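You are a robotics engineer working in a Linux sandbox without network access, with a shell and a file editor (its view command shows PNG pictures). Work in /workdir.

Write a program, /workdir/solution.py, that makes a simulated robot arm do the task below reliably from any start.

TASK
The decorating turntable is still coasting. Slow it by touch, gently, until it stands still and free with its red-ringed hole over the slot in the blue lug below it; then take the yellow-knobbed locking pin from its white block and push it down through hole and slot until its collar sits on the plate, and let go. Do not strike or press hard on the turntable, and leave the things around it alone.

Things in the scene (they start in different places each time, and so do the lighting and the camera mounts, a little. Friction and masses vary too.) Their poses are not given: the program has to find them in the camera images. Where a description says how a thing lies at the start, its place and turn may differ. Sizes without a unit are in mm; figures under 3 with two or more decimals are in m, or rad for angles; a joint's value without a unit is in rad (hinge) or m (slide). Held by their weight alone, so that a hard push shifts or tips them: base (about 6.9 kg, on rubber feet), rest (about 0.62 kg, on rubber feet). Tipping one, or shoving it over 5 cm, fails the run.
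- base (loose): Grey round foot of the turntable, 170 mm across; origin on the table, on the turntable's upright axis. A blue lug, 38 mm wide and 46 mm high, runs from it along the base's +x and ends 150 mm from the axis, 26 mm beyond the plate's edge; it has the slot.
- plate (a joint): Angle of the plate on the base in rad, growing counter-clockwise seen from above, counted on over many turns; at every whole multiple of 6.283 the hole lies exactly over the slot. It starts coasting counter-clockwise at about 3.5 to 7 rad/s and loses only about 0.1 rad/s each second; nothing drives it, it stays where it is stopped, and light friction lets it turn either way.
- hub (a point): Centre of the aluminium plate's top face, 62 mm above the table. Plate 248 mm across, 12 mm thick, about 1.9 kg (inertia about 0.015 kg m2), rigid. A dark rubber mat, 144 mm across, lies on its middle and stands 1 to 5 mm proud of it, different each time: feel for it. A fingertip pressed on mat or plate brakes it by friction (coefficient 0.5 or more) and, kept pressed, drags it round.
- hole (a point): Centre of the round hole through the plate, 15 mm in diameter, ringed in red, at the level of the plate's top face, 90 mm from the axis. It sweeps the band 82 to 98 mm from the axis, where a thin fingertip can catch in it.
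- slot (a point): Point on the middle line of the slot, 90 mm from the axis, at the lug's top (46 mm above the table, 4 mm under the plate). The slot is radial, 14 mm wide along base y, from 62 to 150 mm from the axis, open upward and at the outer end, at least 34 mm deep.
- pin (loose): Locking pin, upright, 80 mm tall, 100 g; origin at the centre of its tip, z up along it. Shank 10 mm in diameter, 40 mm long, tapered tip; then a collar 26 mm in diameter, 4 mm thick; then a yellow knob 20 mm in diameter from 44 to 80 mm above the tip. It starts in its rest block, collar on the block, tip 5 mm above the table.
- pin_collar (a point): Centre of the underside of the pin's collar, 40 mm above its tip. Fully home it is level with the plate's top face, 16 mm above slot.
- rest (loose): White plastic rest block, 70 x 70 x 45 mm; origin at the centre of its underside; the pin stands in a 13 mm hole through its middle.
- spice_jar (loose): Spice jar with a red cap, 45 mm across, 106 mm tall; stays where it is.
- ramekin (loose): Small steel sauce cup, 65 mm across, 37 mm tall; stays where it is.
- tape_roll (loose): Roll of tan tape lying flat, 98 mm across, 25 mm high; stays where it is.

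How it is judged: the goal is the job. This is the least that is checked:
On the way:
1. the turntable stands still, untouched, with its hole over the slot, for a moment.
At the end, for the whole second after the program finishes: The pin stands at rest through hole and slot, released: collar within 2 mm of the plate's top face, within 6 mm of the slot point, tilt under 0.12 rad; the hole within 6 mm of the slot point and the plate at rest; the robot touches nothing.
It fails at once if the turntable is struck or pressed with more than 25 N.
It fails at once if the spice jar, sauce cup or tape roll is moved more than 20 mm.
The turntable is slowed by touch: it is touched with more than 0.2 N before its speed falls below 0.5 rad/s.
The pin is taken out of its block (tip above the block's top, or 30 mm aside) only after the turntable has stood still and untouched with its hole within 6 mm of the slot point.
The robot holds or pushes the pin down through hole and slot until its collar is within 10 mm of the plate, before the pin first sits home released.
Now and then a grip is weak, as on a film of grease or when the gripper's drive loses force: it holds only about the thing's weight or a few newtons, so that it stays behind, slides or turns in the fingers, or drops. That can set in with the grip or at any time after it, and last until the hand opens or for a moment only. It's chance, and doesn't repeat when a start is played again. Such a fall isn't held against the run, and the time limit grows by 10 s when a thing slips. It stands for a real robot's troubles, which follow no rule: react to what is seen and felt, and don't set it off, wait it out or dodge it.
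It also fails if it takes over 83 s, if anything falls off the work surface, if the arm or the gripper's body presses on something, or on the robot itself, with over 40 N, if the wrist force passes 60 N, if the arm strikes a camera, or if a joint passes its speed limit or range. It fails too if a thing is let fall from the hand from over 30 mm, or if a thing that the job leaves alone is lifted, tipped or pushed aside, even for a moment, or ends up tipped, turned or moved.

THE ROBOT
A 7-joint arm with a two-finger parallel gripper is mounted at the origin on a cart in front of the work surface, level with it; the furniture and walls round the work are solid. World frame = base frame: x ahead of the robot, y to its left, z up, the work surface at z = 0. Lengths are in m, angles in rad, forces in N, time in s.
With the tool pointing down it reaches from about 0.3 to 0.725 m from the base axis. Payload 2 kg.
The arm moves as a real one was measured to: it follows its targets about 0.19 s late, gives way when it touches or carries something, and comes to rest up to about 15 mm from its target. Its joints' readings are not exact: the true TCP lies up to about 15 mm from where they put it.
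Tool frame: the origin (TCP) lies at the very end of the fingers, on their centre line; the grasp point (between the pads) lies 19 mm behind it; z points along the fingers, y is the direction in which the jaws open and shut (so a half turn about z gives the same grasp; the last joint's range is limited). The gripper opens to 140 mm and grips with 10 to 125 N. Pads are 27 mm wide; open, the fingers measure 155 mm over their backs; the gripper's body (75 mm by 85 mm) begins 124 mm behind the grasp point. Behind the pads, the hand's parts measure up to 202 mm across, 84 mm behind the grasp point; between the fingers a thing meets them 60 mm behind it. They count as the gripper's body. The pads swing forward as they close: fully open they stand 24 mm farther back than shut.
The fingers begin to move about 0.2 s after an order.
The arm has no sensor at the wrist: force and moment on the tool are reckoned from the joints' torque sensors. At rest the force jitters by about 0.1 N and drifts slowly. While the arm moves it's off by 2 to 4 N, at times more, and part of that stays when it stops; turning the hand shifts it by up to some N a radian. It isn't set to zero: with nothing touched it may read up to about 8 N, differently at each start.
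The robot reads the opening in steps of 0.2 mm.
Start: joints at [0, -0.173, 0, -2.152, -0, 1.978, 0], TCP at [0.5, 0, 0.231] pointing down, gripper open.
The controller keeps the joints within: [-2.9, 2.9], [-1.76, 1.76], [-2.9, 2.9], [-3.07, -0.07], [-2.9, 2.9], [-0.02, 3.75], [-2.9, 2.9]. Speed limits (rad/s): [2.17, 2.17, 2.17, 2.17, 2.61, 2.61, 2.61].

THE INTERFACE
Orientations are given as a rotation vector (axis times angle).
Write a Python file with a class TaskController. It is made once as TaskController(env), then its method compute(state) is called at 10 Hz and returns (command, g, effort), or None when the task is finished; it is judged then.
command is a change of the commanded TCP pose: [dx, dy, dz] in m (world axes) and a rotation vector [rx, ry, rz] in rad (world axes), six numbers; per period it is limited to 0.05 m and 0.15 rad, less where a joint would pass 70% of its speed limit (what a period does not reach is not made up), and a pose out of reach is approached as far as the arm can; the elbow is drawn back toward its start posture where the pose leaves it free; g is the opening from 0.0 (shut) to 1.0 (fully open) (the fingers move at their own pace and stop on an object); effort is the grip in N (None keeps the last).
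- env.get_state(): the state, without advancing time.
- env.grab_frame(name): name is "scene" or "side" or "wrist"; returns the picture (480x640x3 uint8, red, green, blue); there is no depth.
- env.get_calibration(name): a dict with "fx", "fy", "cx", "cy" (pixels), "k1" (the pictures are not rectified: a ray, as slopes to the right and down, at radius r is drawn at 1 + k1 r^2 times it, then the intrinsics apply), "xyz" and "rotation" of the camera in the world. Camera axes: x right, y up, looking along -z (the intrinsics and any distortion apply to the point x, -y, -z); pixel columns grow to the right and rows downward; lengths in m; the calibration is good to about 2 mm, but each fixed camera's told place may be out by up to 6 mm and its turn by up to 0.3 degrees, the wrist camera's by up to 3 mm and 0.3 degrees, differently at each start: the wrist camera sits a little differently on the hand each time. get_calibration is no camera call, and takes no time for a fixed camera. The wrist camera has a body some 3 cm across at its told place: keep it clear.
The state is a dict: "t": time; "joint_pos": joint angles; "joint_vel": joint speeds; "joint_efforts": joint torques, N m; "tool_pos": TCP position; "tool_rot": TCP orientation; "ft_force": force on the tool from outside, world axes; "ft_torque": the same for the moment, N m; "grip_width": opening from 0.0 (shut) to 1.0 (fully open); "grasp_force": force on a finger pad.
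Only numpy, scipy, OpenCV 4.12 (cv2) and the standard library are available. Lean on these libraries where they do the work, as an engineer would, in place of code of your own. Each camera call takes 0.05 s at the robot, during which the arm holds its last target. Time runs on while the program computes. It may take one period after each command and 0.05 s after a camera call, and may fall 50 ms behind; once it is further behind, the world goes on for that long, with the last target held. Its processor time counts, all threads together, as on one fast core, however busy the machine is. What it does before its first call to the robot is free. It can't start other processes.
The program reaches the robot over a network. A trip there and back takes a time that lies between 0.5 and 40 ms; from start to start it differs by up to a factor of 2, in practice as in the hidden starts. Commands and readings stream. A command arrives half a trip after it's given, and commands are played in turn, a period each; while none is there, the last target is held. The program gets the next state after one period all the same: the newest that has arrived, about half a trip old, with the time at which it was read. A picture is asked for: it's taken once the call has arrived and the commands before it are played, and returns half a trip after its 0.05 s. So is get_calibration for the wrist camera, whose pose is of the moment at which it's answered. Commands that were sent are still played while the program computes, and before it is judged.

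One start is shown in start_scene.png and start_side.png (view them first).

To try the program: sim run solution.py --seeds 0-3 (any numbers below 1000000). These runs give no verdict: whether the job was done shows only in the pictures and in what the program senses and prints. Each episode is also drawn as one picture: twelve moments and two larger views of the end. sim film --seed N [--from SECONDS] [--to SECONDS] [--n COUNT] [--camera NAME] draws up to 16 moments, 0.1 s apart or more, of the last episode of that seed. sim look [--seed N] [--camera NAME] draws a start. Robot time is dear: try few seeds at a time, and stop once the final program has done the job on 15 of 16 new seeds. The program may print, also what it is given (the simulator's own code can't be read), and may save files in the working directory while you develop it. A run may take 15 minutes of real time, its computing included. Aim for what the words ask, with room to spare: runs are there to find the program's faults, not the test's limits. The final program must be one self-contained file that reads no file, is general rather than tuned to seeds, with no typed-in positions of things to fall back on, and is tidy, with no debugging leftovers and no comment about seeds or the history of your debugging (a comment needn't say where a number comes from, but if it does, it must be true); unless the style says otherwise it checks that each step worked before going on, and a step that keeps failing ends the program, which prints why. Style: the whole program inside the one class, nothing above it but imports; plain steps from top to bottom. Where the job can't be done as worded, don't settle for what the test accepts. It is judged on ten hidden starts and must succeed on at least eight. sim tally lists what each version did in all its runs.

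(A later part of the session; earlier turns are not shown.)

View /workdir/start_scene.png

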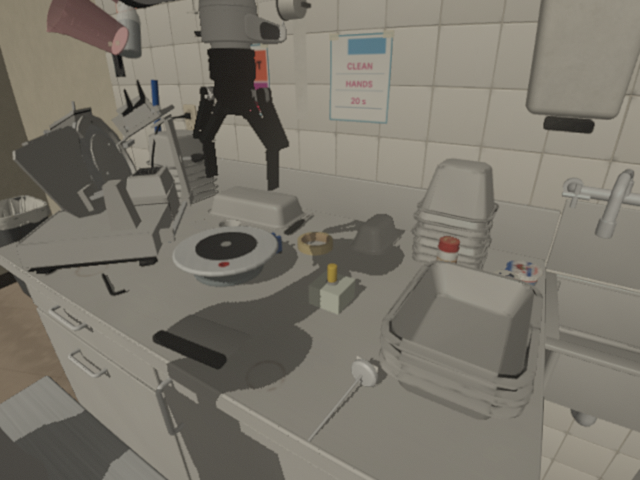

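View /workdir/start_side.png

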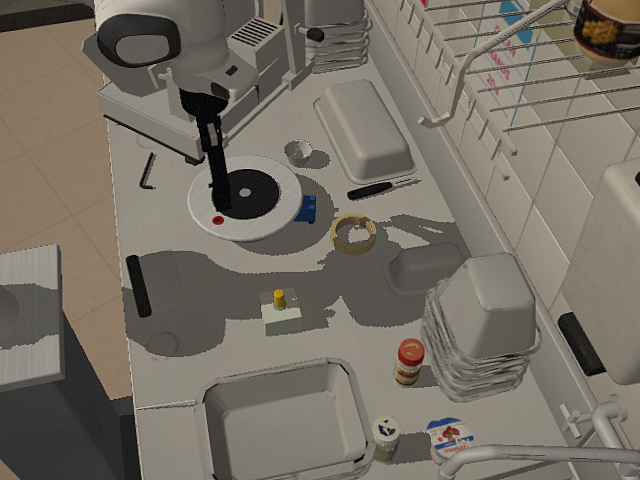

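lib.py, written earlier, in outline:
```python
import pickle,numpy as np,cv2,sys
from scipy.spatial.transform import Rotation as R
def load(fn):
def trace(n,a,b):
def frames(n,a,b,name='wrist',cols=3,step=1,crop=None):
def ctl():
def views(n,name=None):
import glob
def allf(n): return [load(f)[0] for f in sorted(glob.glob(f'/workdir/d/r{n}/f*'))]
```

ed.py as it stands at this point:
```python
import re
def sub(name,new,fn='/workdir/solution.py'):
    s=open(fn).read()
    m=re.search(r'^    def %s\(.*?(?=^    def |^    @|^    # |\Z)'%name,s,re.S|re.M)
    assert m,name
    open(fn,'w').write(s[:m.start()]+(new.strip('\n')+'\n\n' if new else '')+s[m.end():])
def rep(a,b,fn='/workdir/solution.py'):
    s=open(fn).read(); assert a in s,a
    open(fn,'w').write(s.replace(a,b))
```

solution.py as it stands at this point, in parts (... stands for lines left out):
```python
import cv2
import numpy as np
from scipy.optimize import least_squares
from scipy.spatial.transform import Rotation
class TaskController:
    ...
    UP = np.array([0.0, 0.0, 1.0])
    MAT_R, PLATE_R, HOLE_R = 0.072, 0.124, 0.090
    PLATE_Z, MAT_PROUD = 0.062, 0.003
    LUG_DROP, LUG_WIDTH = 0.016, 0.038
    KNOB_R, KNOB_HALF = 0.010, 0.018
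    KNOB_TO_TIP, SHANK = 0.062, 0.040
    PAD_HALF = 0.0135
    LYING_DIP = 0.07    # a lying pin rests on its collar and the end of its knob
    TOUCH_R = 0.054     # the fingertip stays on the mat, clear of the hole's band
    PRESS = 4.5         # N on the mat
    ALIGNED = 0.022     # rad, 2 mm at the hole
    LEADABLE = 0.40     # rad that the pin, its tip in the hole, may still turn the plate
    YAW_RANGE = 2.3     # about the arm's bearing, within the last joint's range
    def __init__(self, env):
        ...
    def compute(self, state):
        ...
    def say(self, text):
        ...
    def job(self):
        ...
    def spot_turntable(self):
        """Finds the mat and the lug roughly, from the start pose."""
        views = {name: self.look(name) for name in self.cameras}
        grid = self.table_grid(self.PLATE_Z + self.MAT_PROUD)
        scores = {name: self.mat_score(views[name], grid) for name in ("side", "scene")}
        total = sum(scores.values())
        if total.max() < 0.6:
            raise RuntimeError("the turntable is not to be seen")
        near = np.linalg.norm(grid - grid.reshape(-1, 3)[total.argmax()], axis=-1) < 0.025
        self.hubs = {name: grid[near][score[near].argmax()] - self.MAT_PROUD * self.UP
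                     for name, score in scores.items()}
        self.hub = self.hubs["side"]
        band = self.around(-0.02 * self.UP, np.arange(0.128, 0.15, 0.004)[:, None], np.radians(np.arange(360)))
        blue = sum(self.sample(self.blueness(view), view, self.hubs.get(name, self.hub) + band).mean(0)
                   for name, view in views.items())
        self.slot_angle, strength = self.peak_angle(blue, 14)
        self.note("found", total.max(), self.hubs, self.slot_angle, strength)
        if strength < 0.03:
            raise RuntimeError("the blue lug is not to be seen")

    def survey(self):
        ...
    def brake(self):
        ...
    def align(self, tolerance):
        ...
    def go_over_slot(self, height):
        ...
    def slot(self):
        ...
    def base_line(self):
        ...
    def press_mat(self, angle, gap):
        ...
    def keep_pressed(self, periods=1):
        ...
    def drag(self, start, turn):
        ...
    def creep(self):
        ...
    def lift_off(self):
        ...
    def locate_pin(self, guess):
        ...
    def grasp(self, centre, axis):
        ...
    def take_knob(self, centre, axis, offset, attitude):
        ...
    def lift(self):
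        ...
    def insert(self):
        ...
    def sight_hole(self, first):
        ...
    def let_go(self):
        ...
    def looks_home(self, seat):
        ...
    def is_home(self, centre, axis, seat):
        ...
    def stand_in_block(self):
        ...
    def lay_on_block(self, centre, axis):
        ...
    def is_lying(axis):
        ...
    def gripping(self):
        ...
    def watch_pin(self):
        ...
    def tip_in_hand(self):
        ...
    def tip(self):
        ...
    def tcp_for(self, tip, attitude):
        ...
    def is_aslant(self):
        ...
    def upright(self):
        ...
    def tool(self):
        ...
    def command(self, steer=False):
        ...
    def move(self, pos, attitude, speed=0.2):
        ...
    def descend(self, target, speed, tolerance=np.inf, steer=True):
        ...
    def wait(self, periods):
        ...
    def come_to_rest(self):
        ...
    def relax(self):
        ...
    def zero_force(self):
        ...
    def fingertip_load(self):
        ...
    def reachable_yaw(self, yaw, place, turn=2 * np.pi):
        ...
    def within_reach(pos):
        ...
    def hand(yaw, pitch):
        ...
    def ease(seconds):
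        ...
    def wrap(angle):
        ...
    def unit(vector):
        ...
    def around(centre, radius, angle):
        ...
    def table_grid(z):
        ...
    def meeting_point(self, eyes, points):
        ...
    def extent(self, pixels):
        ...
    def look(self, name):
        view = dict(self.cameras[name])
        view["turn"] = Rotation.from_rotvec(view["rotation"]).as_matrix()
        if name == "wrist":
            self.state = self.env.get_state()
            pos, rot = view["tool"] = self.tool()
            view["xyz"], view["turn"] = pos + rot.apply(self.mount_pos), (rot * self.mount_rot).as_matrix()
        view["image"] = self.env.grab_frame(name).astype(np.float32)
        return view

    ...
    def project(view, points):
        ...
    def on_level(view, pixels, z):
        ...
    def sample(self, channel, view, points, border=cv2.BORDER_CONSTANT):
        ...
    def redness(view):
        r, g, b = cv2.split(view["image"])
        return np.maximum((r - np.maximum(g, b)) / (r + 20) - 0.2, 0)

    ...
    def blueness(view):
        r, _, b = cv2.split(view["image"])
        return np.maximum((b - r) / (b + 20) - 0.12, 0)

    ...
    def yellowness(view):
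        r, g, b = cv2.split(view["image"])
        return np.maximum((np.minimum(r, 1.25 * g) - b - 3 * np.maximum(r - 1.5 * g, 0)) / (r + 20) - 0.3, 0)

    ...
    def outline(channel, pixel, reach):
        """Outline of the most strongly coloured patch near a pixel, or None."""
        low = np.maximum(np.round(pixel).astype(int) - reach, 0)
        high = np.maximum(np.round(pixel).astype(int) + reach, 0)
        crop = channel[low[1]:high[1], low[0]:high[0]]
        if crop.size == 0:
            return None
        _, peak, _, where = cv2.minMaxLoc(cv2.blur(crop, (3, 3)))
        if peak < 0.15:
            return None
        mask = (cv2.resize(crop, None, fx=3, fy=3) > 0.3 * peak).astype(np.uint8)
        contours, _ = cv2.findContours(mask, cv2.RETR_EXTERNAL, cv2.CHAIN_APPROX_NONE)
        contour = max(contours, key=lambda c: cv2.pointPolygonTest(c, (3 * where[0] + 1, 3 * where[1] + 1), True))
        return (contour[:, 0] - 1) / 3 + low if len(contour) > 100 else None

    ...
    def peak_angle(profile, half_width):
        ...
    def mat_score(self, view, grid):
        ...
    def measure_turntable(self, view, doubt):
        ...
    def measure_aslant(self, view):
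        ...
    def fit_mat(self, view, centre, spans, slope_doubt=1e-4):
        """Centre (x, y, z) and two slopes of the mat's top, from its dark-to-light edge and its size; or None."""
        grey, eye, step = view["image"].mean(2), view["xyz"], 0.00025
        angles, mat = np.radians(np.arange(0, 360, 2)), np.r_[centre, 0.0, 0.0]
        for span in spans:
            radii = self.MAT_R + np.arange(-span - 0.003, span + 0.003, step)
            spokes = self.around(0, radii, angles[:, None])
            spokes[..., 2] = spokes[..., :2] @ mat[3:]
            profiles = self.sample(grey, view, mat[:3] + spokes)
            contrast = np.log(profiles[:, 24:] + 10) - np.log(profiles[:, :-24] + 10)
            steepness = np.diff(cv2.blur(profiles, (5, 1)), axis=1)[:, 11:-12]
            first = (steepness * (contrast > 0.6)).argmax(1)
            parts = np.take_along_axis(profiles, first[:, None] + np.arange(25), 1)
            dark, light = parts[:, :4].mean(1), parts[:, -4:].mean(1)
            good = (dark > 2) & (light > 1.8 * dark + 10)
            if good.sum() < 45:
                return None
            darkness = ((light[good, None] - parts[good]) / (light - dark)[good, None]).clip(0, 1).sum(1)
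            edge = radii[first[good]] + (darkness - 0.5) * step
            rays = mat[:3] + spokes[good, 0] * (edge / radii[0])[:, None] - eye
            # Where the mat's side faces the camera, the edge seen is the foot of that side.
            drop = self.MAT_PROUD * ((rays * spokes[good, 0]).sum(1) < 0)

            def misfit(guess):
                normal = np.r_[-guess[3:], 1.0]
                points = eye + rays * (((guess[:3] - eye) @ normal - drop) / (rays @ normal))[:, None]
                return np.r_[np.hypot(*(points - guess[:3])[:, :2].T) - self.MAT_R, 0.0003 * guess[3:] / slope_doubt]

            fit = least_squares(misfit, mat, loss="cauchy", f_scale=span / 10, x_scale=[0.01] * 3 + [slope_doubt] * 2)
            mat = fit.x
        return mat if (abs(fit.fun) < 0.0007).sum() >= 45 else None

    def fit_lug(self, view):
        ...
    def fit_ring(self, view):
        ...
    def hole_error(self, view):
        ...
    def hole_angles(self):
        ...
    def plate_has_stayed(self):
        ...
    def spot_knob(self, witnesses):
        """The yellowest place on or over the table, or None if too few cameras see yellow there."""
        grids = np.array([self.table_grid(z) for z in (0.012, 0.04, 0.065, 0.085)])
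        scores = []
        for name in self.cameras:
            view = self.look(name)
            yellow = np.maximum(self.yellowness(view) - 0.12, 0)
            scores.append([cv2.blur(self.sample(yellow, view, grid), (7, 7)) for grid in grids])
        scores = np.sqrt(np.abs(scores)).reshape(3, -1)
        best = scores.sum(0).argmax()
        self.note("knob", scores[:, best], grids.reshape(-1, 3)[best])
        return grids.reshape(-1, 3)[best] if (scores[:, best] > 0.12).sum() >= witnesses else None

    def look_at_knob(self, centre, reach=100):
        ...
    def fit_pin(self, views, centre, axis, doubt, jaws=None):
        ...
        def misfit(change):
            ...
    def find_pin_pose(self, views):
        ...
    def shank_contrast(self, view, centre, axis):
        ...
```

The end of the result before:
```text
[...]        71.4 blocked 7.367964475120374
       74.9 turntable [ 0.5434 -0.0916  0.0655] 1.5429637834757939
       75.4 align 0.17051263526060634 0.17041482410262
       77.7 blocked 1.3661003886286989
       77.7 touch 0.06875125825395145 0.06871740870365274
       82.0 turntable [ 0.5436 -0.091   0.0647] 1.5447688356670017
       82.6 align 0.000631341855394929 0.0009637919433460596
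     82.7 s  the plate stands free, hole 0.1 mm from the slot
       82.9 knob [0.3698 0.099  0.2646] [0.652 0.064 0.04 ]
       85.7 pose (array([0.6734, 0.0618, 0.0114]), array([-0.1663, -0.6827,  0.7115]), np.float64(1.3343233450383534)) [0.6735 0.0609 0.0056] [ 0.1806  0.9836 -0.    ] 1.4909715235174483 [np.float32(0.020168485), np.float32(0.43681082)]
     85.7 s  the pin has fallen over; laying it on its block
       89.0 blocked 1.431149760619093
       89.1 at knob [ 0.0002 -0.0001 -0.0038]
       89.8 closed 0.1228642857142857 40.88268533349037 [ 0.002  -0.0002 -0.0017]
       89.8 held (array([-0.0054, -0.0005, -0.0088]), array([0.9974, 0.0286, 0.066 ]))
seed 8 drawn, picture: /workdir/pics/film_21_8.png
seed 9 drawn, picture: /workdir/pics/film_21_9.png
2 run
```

```bash
cd /workdir; python3 - <<'E'
from lib import *
c=ctl(); V=views(2256,'wrist'); ims=[];ys=[]
for t in (22,23.3,27.4,28.9,42.6,50.4):
    v=min(V,key=lambda f:abs(f['state']['t']-t)); y=c.yellowness(v); o=c.outline(y,np.array([320,230]),150)
    cx,cy=o.mean(0).astype(int); b=np.s_[cy-50:cy+50,cx-40:cx+40]
    im=cv2.resize(v['image'][b][...,::-1].astype(np.uint8),None,fx=4,fy=4,interpolation=cv2.INTER_NEAREST); ims.append(im.copy())
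    m=cv2.resize(np.clip(y[b]*500,0,255).astype(np.uint8),None,fx=4,fy=4,interpolation=cv2.INTER_NEAREST); m=cv2.cvtColor(m,8)
    for p in ((o-[cx-40,cy-50]+.5)*4).astype(int): m[p[1],p[0]]=(0,0,255)
    ys.append(m); print(v['image'][cy-28:cy+28:4,cx].astype(int).tolist())
full=[min(V,key=lambda f:abs(f['state']['t']-t))['image'][...,::-1].astype(np.uint8) for t in (2.7,42.6,65)]
cv2.imwrite('m1.png',np.vstack([np.hstack(ims),np.hstack(ys),np.hstack(full)]))
E
```

View /workdir/m1.png

```text
[[233, 237, 239], [233, 236, 239], [232, 236, 238], [211, 213, 205], [230, 220, 108], [233, 230, 117], [233, 231, 118], [232, 231, 118], [233, 228, 117], [231, 225, 111], [231, 201, 103], [203, 205, 196], [233, 236, 239], [233, 237, 239]]
[[225, 229, 222], [164, 164, 158], [153, 151, 134], [107, 96, 72], [116, 103, 72], [222, 203, 94], [222, 204, 95], [183, 160, 82], [149, 127, 75], [151, 129, 77], [144, 124, 72], [167, 162, 150], [169, 162, 151], [223, 227, 228]]
[[107, 96, 67], [106, 97, 66], [110, 99, 66], [128, 111, 68], [229, 211, 94], [228, 214, 94], [229, 210, 92], [152, 128, 66], [148, 123, 61], [151, 127, 66], [148, 122, 62], [145, 120, 61], [151, 143, 128], [168, 162, 151]]
[[108, 95, 66], [106, 94, 64], [108, 97, 66], [115, 101, 65], [228, 204, 89], [229, 214, 96], [227, 209, 90], [173, 149, 71], [151, 125, 63], [150, 125, 63], [147, 124, 62], [143, 120, 59], [181, 167, 132], [224, 219, 206]]
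[[190, 189, 175], [129, 113, 74], [133, 114, 75], [138, 118, 75], [176, 148, 79], [231, 226, 102], [231, 223, 98], [233, 222, 97], [228, 214, 87], [228, 205, 84], [228, 196, 81], [147, 121, 62], [143, 120, 57], [64, 62, 50]]
[[114, 101, 70], [118, 103, 72], [123, 106, 68], [129, 109, 67], [231, 210, 93], [232, 218, 96], [232, 213, 94], [231, 208, 89], [231, 204, 85], [229, 198, 80], [188, 156, 66], [148, 121, 58], [144, 120, 58], [58, 55, 51]]
```

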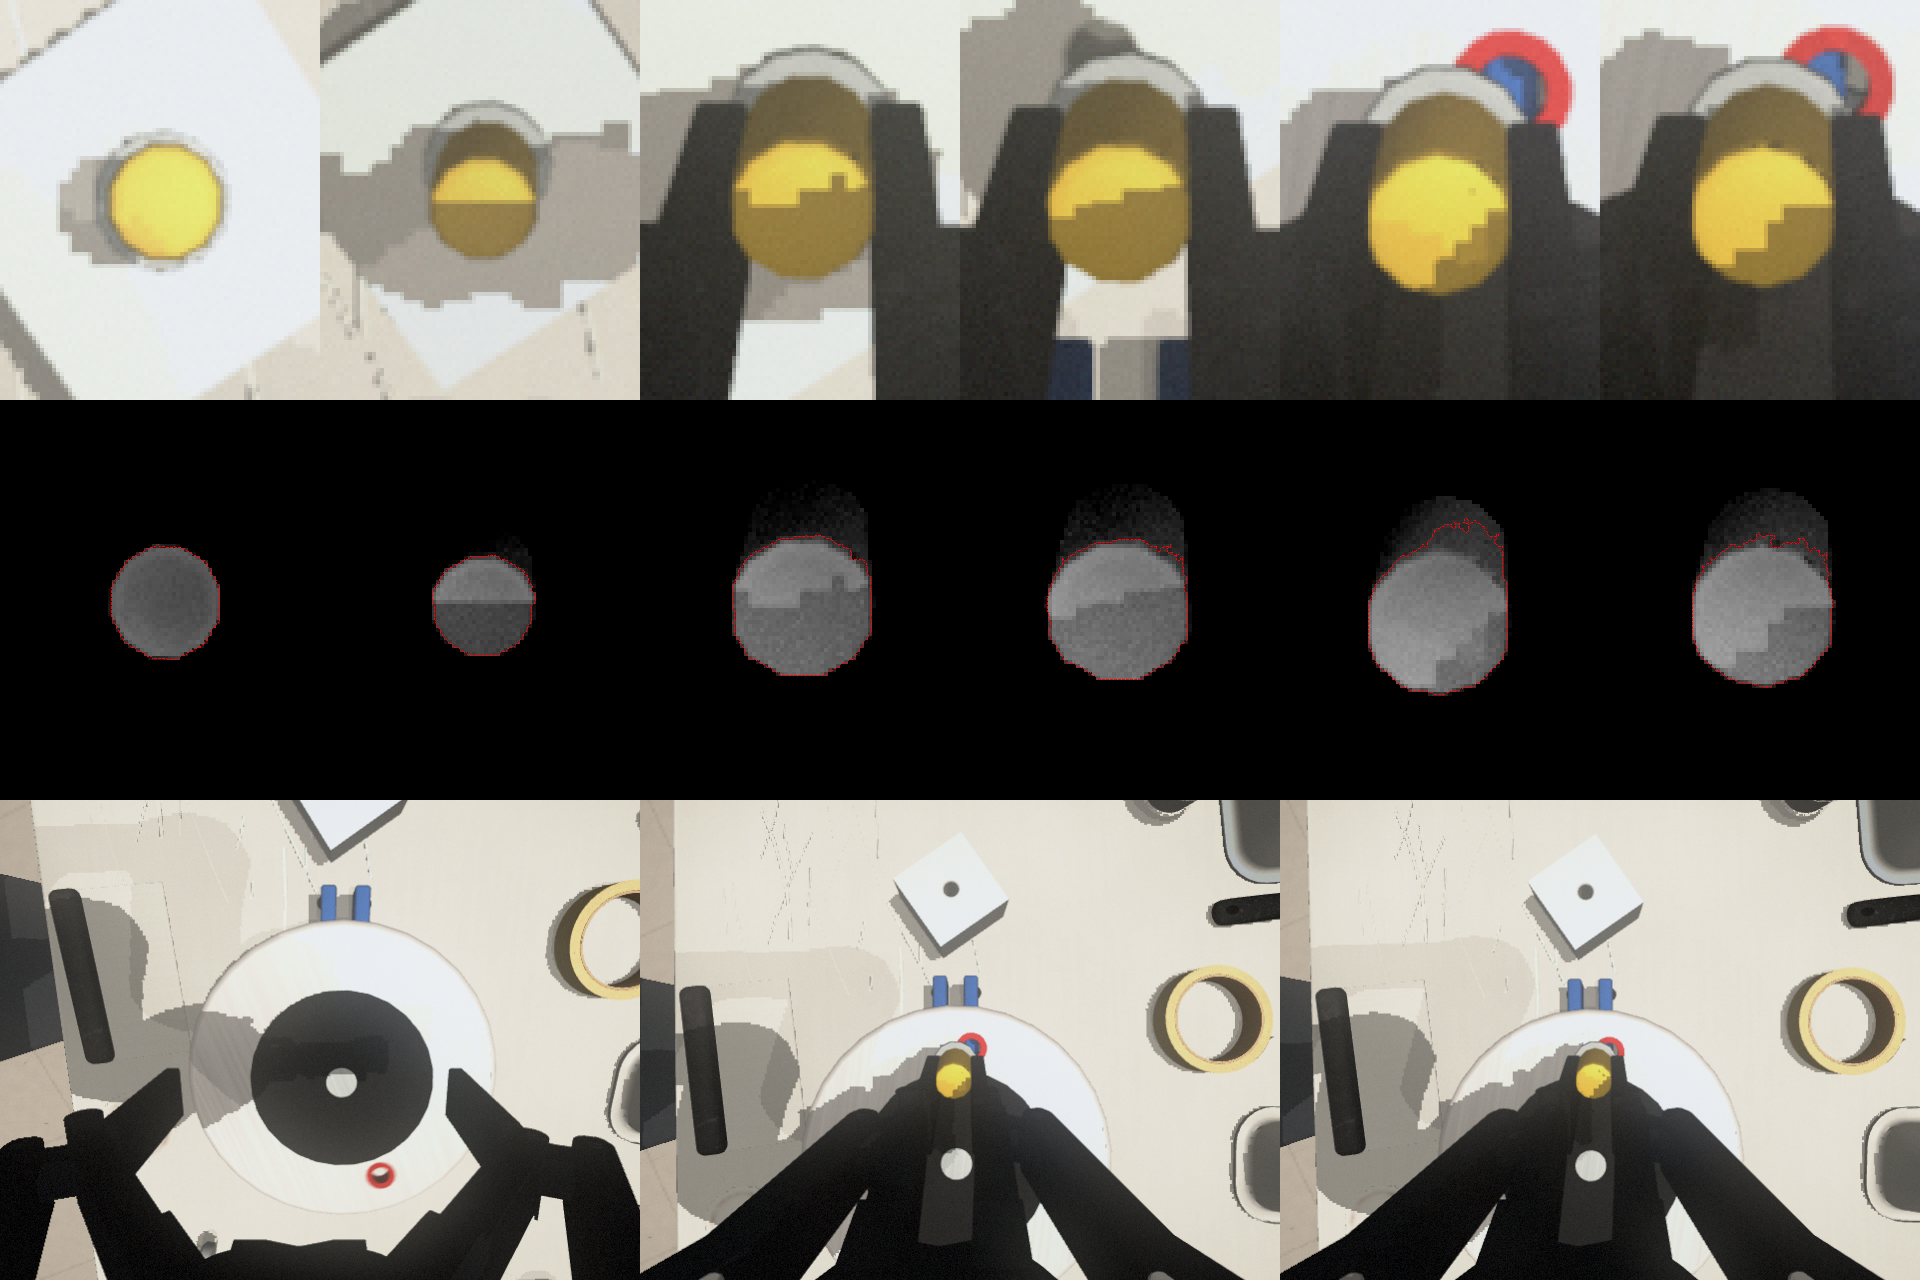

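```bash
cd /workdir; for s in $(seq 9 38); do sim look --seed $s --camera wrist; done | sed 's/picture: //' > l.txt; python3 - <<'E'
import cv2,numpy as np
ims=[cv2.resize(cv2.imread(f.strip()),(384,288),interpolation=cv2.INTER_AREA) for f in open('l.txt')]
cv2.imwrite('m1.png',np.vstack([np.hstack(ims[i:i+5]) for i in range(0,30,5)]))
E
```

View /workdir/m1.png

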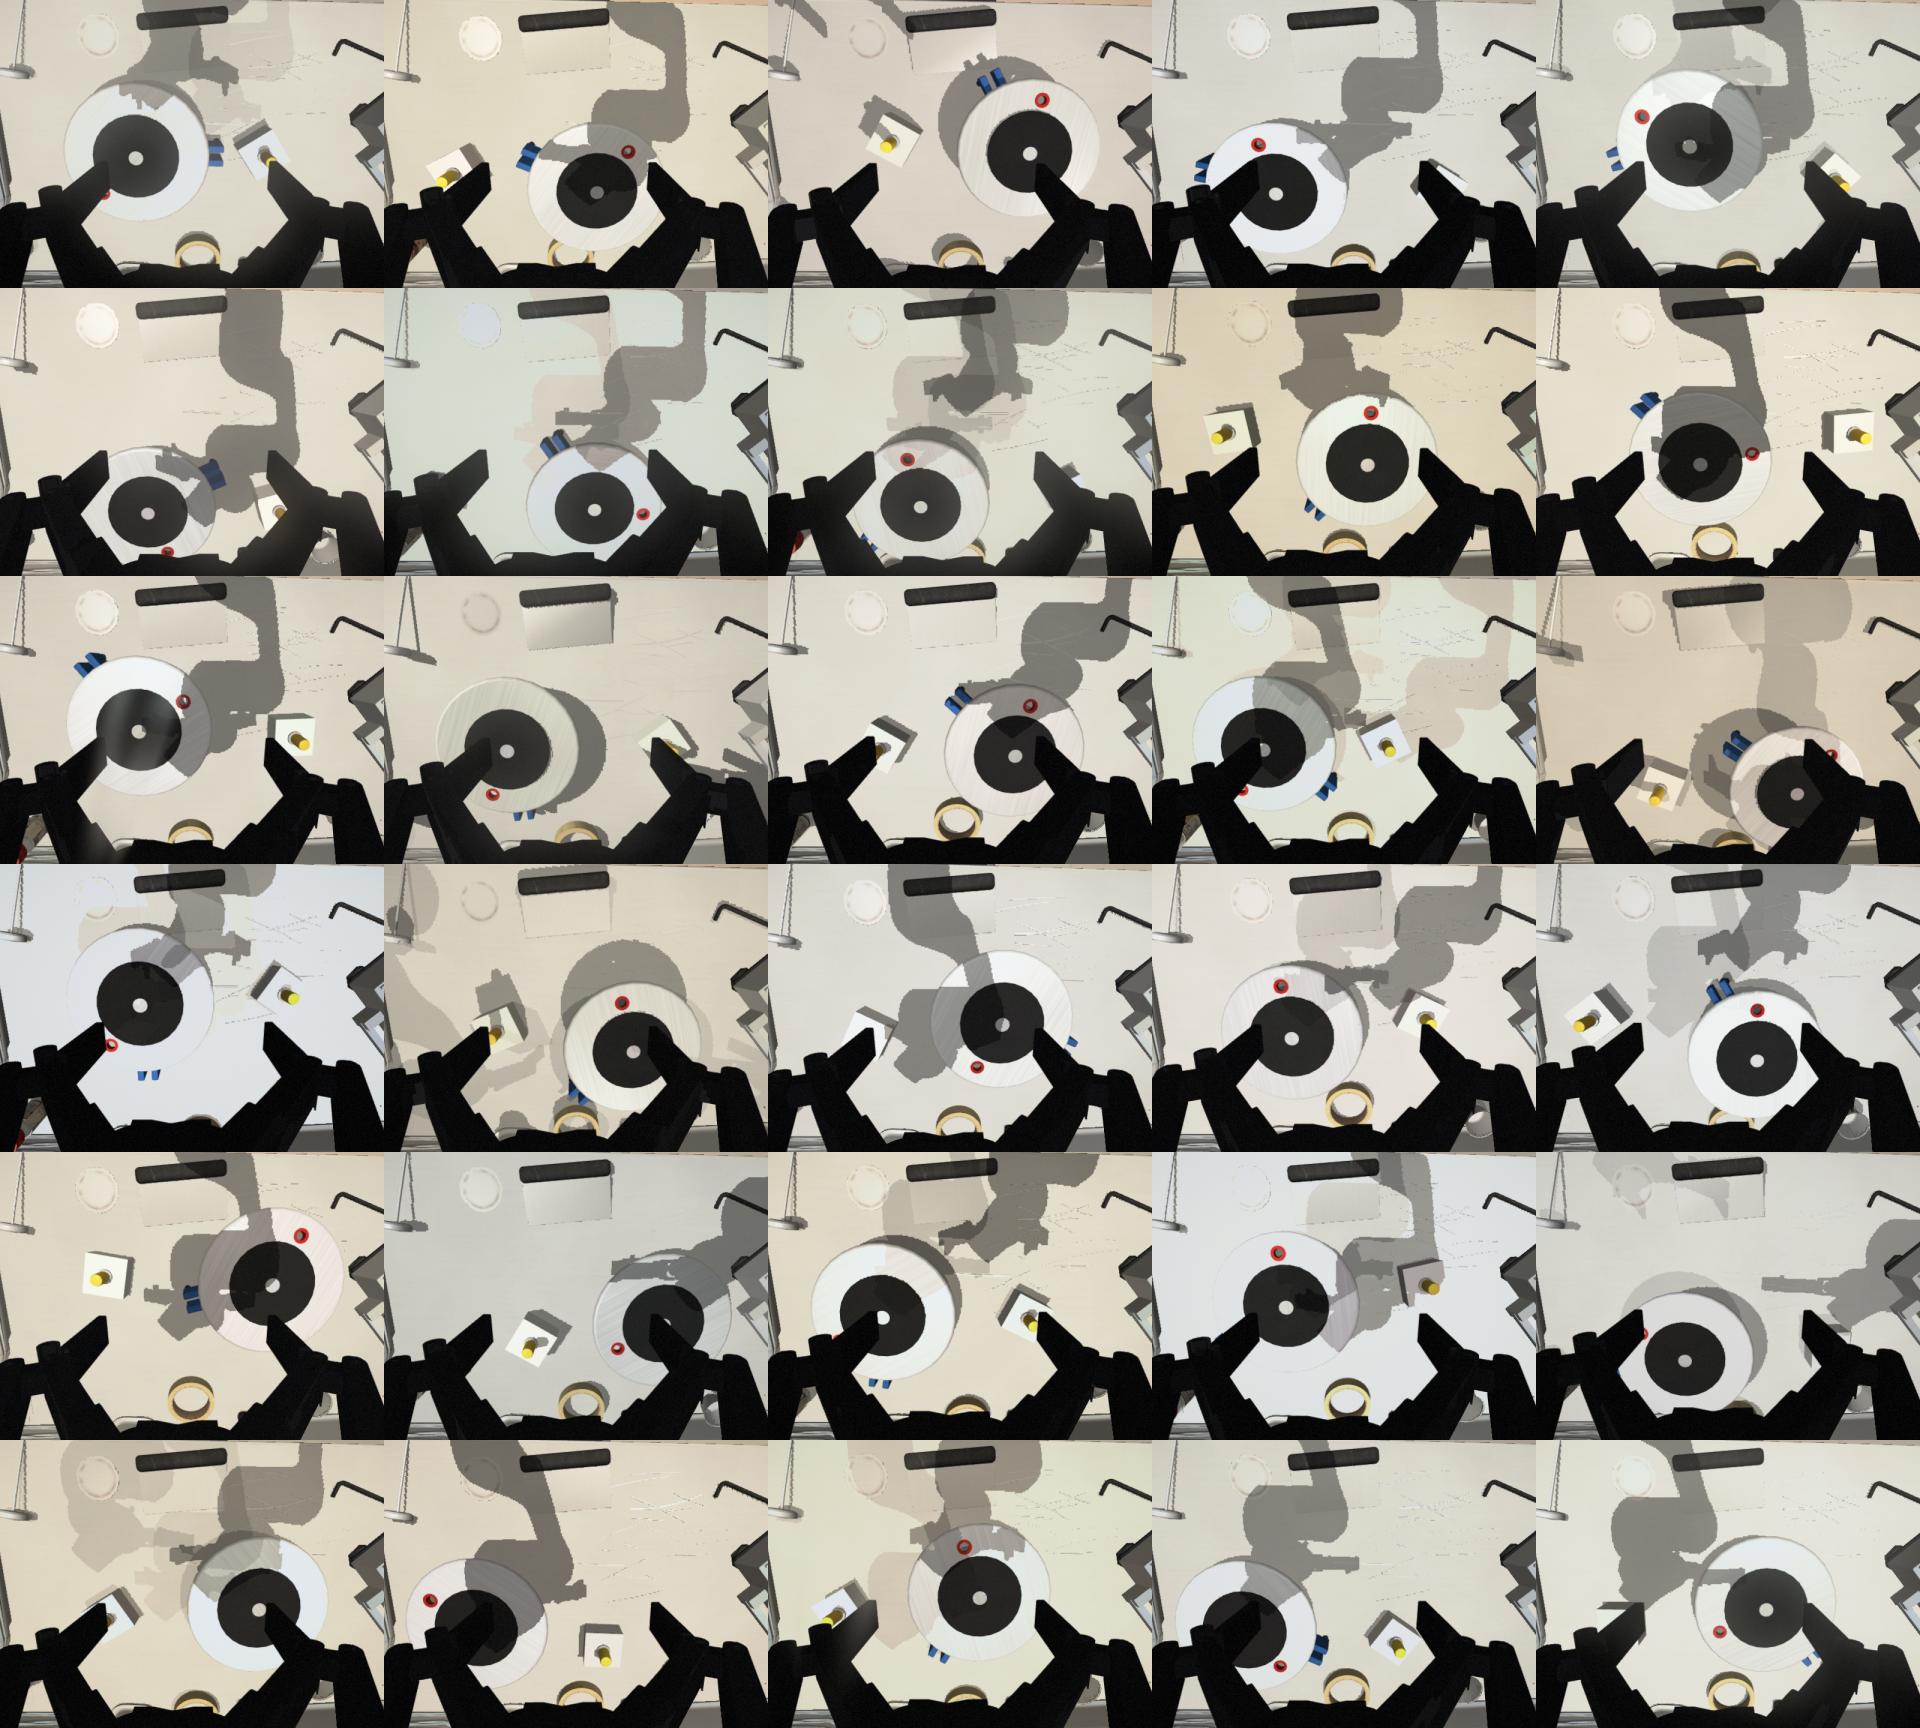

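```bash
cd /workdir; python3 - <<'E'
from ed import *
rep('''        view["image"] = self.env.grab_frame(name).astype(np.float32)
        return view
''','''        view["image"] = self.white_balanced(self.env.grab_frame(name))
        return view

    @staticmethod
    def white_balanced(image):
        """Takes out the lighting's tint: most of what is bright in any view is grey or white."""
        pixels = image[::8, ::8].reshape(-1, 3).astype(np.float32) + 1
        pixels = pixels[pixels[:, 1] >= np.median(pixels[:, 1])]
        tint = np.median(pixels / pixels[:, 1:2], axis=0)
        return cv2.transform(image.astype(np.float32), np.diag(1 / tint))
''')
rep("np.maximum((r - np.maximum(g, b)) / (r + 20) - 0.2, 0)","np.maximum((r - np.maximum(g, b)) / (r + 20) - 0.1, 0)")
rep("(b - r) / (b + 20) - 0.12, 0)","(b - r) / (b + 20) - 0.14, 0)")
rep("(np.minimum(r, 1.25 * g) - b - 3 * np.maximum(r - 1.5 * g, 0)) / (r + 20) - 0.3, 0)","(np.minimum(r, 1.15 * g) - b - 3 * np.maximum(r - 1.5 * g, 0)) / (r + 20) - 0.03, 0)")
rep("if peak < 0.15:","if peak < 0.18:")
rep("self.yellowness(view) - 0.12","self.yellowness(view) - 0.31")
rep("(contrast > 0.6)","(contrast > 0.35)")
rep("light > 1.8 * dark + 10","light > 1.4 * dark + 12")
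rep("steepness = np.diff(cv2.blur(profiles, (5, 1)), axis=1)","steepness = np.diff(np.log(cv2.blur(profiles, (5, 1)) + 30), axis=1)")
E
cat > ev.py <<'E'
from lib import *
import os
np.set_printoptions(precision=3)
c=ctl()
yy,xx=np.mgrid[:480,:640]; blob=np.exp(-((xx-320)**2+(yy-250)**2)/2/130**2)[...,None]
for n in sorted(x[1:] for x in os.listdir('d') if x[0]=='r'):
  F=allf(n); W=[f for f in F if f['name']=='wrist']
  i=next((k for k,f in enumerate(W) if f['held'] is not None),None)
  if i is None: continue
  for haze,tint in ((0,[1,1,1]),(.2,[1.05,.95,.82])):
    def prep(f): return dict(f,image=c.white_balanced(np.clip((f['image']*(1-haze*blob)+220*haze*blob)*tint,0,255).astype(np.uint8)))
    vs=[prep(f) for f in W[i-4:i-2]]; c.hub=vs[0]['hub']
    for v in vs: v['knob']=c.outline(c.yellowness(v),np.array([320,220]),130)
    pk=[round(float(cv2.blur(c.yellowness(v),(3,3))[100:340,200:440].max()),2) for v in vs]
    ce,a=c.find_pin_pose(vs); m=c.fit_pin(vs,ce,a,[1]*5)[2]
    ex=[];ms=[]
    for f in [f for f in W[i:] if f['held'] is not None][:26]:
        v=prep(f); v['knob']=c.outline(c.yellowness(v),np.array([320,280]),60)
        if v['knob'] is None: continue
        p,r=f['tool']; e=c.extent(v['knob']); ex.append(e)
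        ms.append(c.fit_pin([v],p+r.apply(W[i]['held'][0]),r.apply(W[i]['held'][1]),[.0003,.0003,.02,.5,.002],r.apply([0,1,0]))[2])
    d=abs(np.array(ex)-ex[0]).max(1)
    errs=[]
    for f in W[1:i-4]:
        if f['state']['t']>9 and f['state']['tool_pos'][2]>.1:
            v=prep(f); c.hub=f['hub']; c.slot_angle=f['slot_angle']; c.note=lambda *a:errs.append(a[1]) if a[0]=='lug width' else 0
            ok=c.measure_turntable(v,.025); he=c.hole_error(v)
    print(n,haze,pk,ce*1000,a,'%.2f'%m,'hand dev %.1f %.1f mis %.2f'%(np.median(d),d.max(),max(ms)),'|',ok,c.hub*1000,'%.4f'%c.slot_angle,he and round(he,4),round(errs[-1],4))
  c.note=lambda *a:0
  k=[]
  for f in F[3:6]:
    v=dict(f,image=c.white_balanced(f['image'])); y=cv2.blur(c.yellowness(v),(3,3)); nn,l,st,ce=cv2.connectedComponentsWithStats((y>.25).astype(np.uint8))
    k.append([(tuple(int(a) for a in ce[j]),round(float(y[l==j].max()),2)) for j in range(1,nn) if st[j,4]>40 and ce[j][1]>60])
  print('    ',k)
E
python3 ev.py
```

```text
1118 0 [0.57, 0.58] [647.53  -88.643  69.765] [0.004 0.009 1.   ] 0.44 hand dev 0.7 2.4 mis 0.63 | True [628.061 146.858  62.756] 3.9856 0.02 0.0385
1118 0.2 [0.45, 0.46] [647.624 -88.57   69.697] [-0.002  0.004  1.   ] 0.35 hand dev 0.7 2.6 mis 0.48 | True [628.057 146.853  62.777] 3.9856 0.0201 0.0383
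     [[((63, 258), 0.27)], [((354, 237), 0.3), ((299, 280), 0.69)], [((354, 237), 0.3), ((299, 280), 0.69)]]
2256 0 [0.44, 0.48] [548.295 132.117  67.531] [-0.025  0.042  0.999] 0.37 hand dev 1.0 1.3 mis 0.65 | True [543.641 -90.95   64.882] 1.5439 -0.0078 0.0365
2256 0.2 [0.36, 0.37] [548.548 131.606  67.342] [-0.039  0.078  0.996] 0.51 hand dev 1.1 1.3 mis 0.50 | True [543.64  -90.944  64.899] 1.5439 -0.0077 0.0365
     [[((223, 201), 0.61), ((344, 236), 0.28)], [((213, 250), 0.52)], [((449, 267), 0.47)]]
2501 0 [0.58, 0.57] [568.842 234.326  70.795] [-0.011  0.02   1.   ] 0.46 hand dev 8.2 16.0 mis 0.99 | True [535.81  -30.915  64.95 ] 4.7380 -0.0143 0.038
2501 0.2 [0.48, 0.41] [568.824 234.324  71.007] [-0.01   0.011  1.   ] 0.44 hand dev 8.2 16.2 mis 1.06 | True [535.807 -30.918  64.976] 4.7380 -0.0143 0.038
     [[((229, 165), 0.71), ((357, 231), 0.28)], [((190, 244), 0.44)], [((538, 285), 0.57), ((331, 426), 0.28)]]
2983 0 [0.56, 0.58] [ 554.355 -148.023   71.955] [0.027 0.017 0.999] 0.52 hand dev 5.8 9.1 mis 0.68 | True [511.725  94.714  63.317] 5.5724 0.0007 0.0385
2983 0.2 [0.47, 0.44] [ 554.347 -147.951   71.752] [0.026 0.012 1.   ] 0.51 hand dev 5.8 9.1 mis 0.73 | True [511.73   94.713  63.356] 5.5724 0.0008 0.0383
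     [[((353, 244), 0.32), ((267, 308), 0.71)], [((331, 283), 0.44)], [((172, 270), 0.52), ((313, 406), 0.25), ((339, 408), 0.26), ((289, 436), 0.27)]]
328 0 [0.46, 0.47] [558.506 147.864  71.894] [-0.02   0.012  1.   ] 0.33 hand dev 0.4 20.0 mis 0.98 | True [ 533.866 -143.423   62.521] 2.5054 0.008 0.037
328 0.2 [0.36, 0.32] [558.605 147.787  71.611] [-0.024  0.02   1.   ] 0.27 hand dev 0.3 20.3 mis 1.07 | True [ 533.859 -143.418   62.54 ] 2.5054 0.008 0.037
     [[((231, 182), 0.72), ((355, 220), 0.3)], [((216, 244), 0.51)], [((463, 274), 0.47), ((336, 426), 0.26)]]
499 0 [0.51, 0.47] [ 604.693 -149.079   69.589] [0.017 0.016 1.   ] 0.47 hand dev 8.2 16.0 mis 0.71 | True [625.747 117.445  63.682] 3.9297 -0.0034 0.0375
499 0.2 [0.44, 0.37] [ 604.735 -149.018   69.606] [0.008 0.011 1.   ] 0.45 hand dev 8.1 16.0 mis 0.71 | True [625.741 117.439  63.703] 3.9297 -0.0034 0.0375
     [[((356, 229), 0.31), ((281, 300), 0.62)], [((336, 262), 0.43)], [((174, 325), 0.55)]]
644 0 [0.57, 0.55] [588.686 156.646  71.287] [-0.02   0.016  1.   ] 0.33 hand dev 0.3 0.8 mis 0.61 | True [567.317 -87.771  61.968] 0.4487 0.0017 0.0378
644 0.2 [0.46, 0.39] [588.647 156.586  71.07 ] [-0.017  0.022  1.   ] 0.32 hand dev 0.3 0.7 mis 0.57 | True [567.321 -87.758  61.967] 0.4487 0.0018 0.0378
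     [[((244, 188), 0.67), ((354, 240), 0.29)], [((231, 236), 0.52)], [((314, 419), 0.27)]]
9493 0 [0.52, 0.57] [ 644.932 -191.883   72.532] [-0.008  0.024  1.   ] 0.39 hand dev 7.5 15.5 mis 0.80 | True [603.919 104.981  64.759] 1.6017 -0.0115 0.037
9493 0.2 [0.44, 0.43] [ 644.853 -192.112   71.772] [-0.005  0.034  0.999] 0.32 hand dev 7.4 15.3 mis 0.75 | True [603.916 104.989  64.784] 1.6017 -0.0116 0.037
     [[((333, 243), 0.29), ((308, 310), 0.57)], [((361, 266), 0.42)], [((140, 364), 0.55), ((271, 404), 0.27), ((334, 399), 0.26), ((273, 430), 0.27), ((331, 434), 0.26)]]
9886 0 [0.57, 0.53] [575.983 143.307  71.291] [-0.013  0.018  1.   ] 0.50 hand dev 0.7 1.2 mis 0.62 | True [ 506.989 -140.221   66.333] 5.0708 -0.0205 0.038
9886 0.2 [0.48, 0.41] [575.94  143.303  71.475] [-0.012  0.011  1.   ] 0.46 hand dev 0.2 1.0 mis 0.44 | True [ 506.999 -140.222   66.389] 5.0708 -0.0204 0.038
     [[((244, 198), 0.72), ((345, 241), 0.32)], [((224, 251), 0.52)], [((442, 286), 0.52), ((317, 394), 0.28), ((361, 401), 0.27)]]
```

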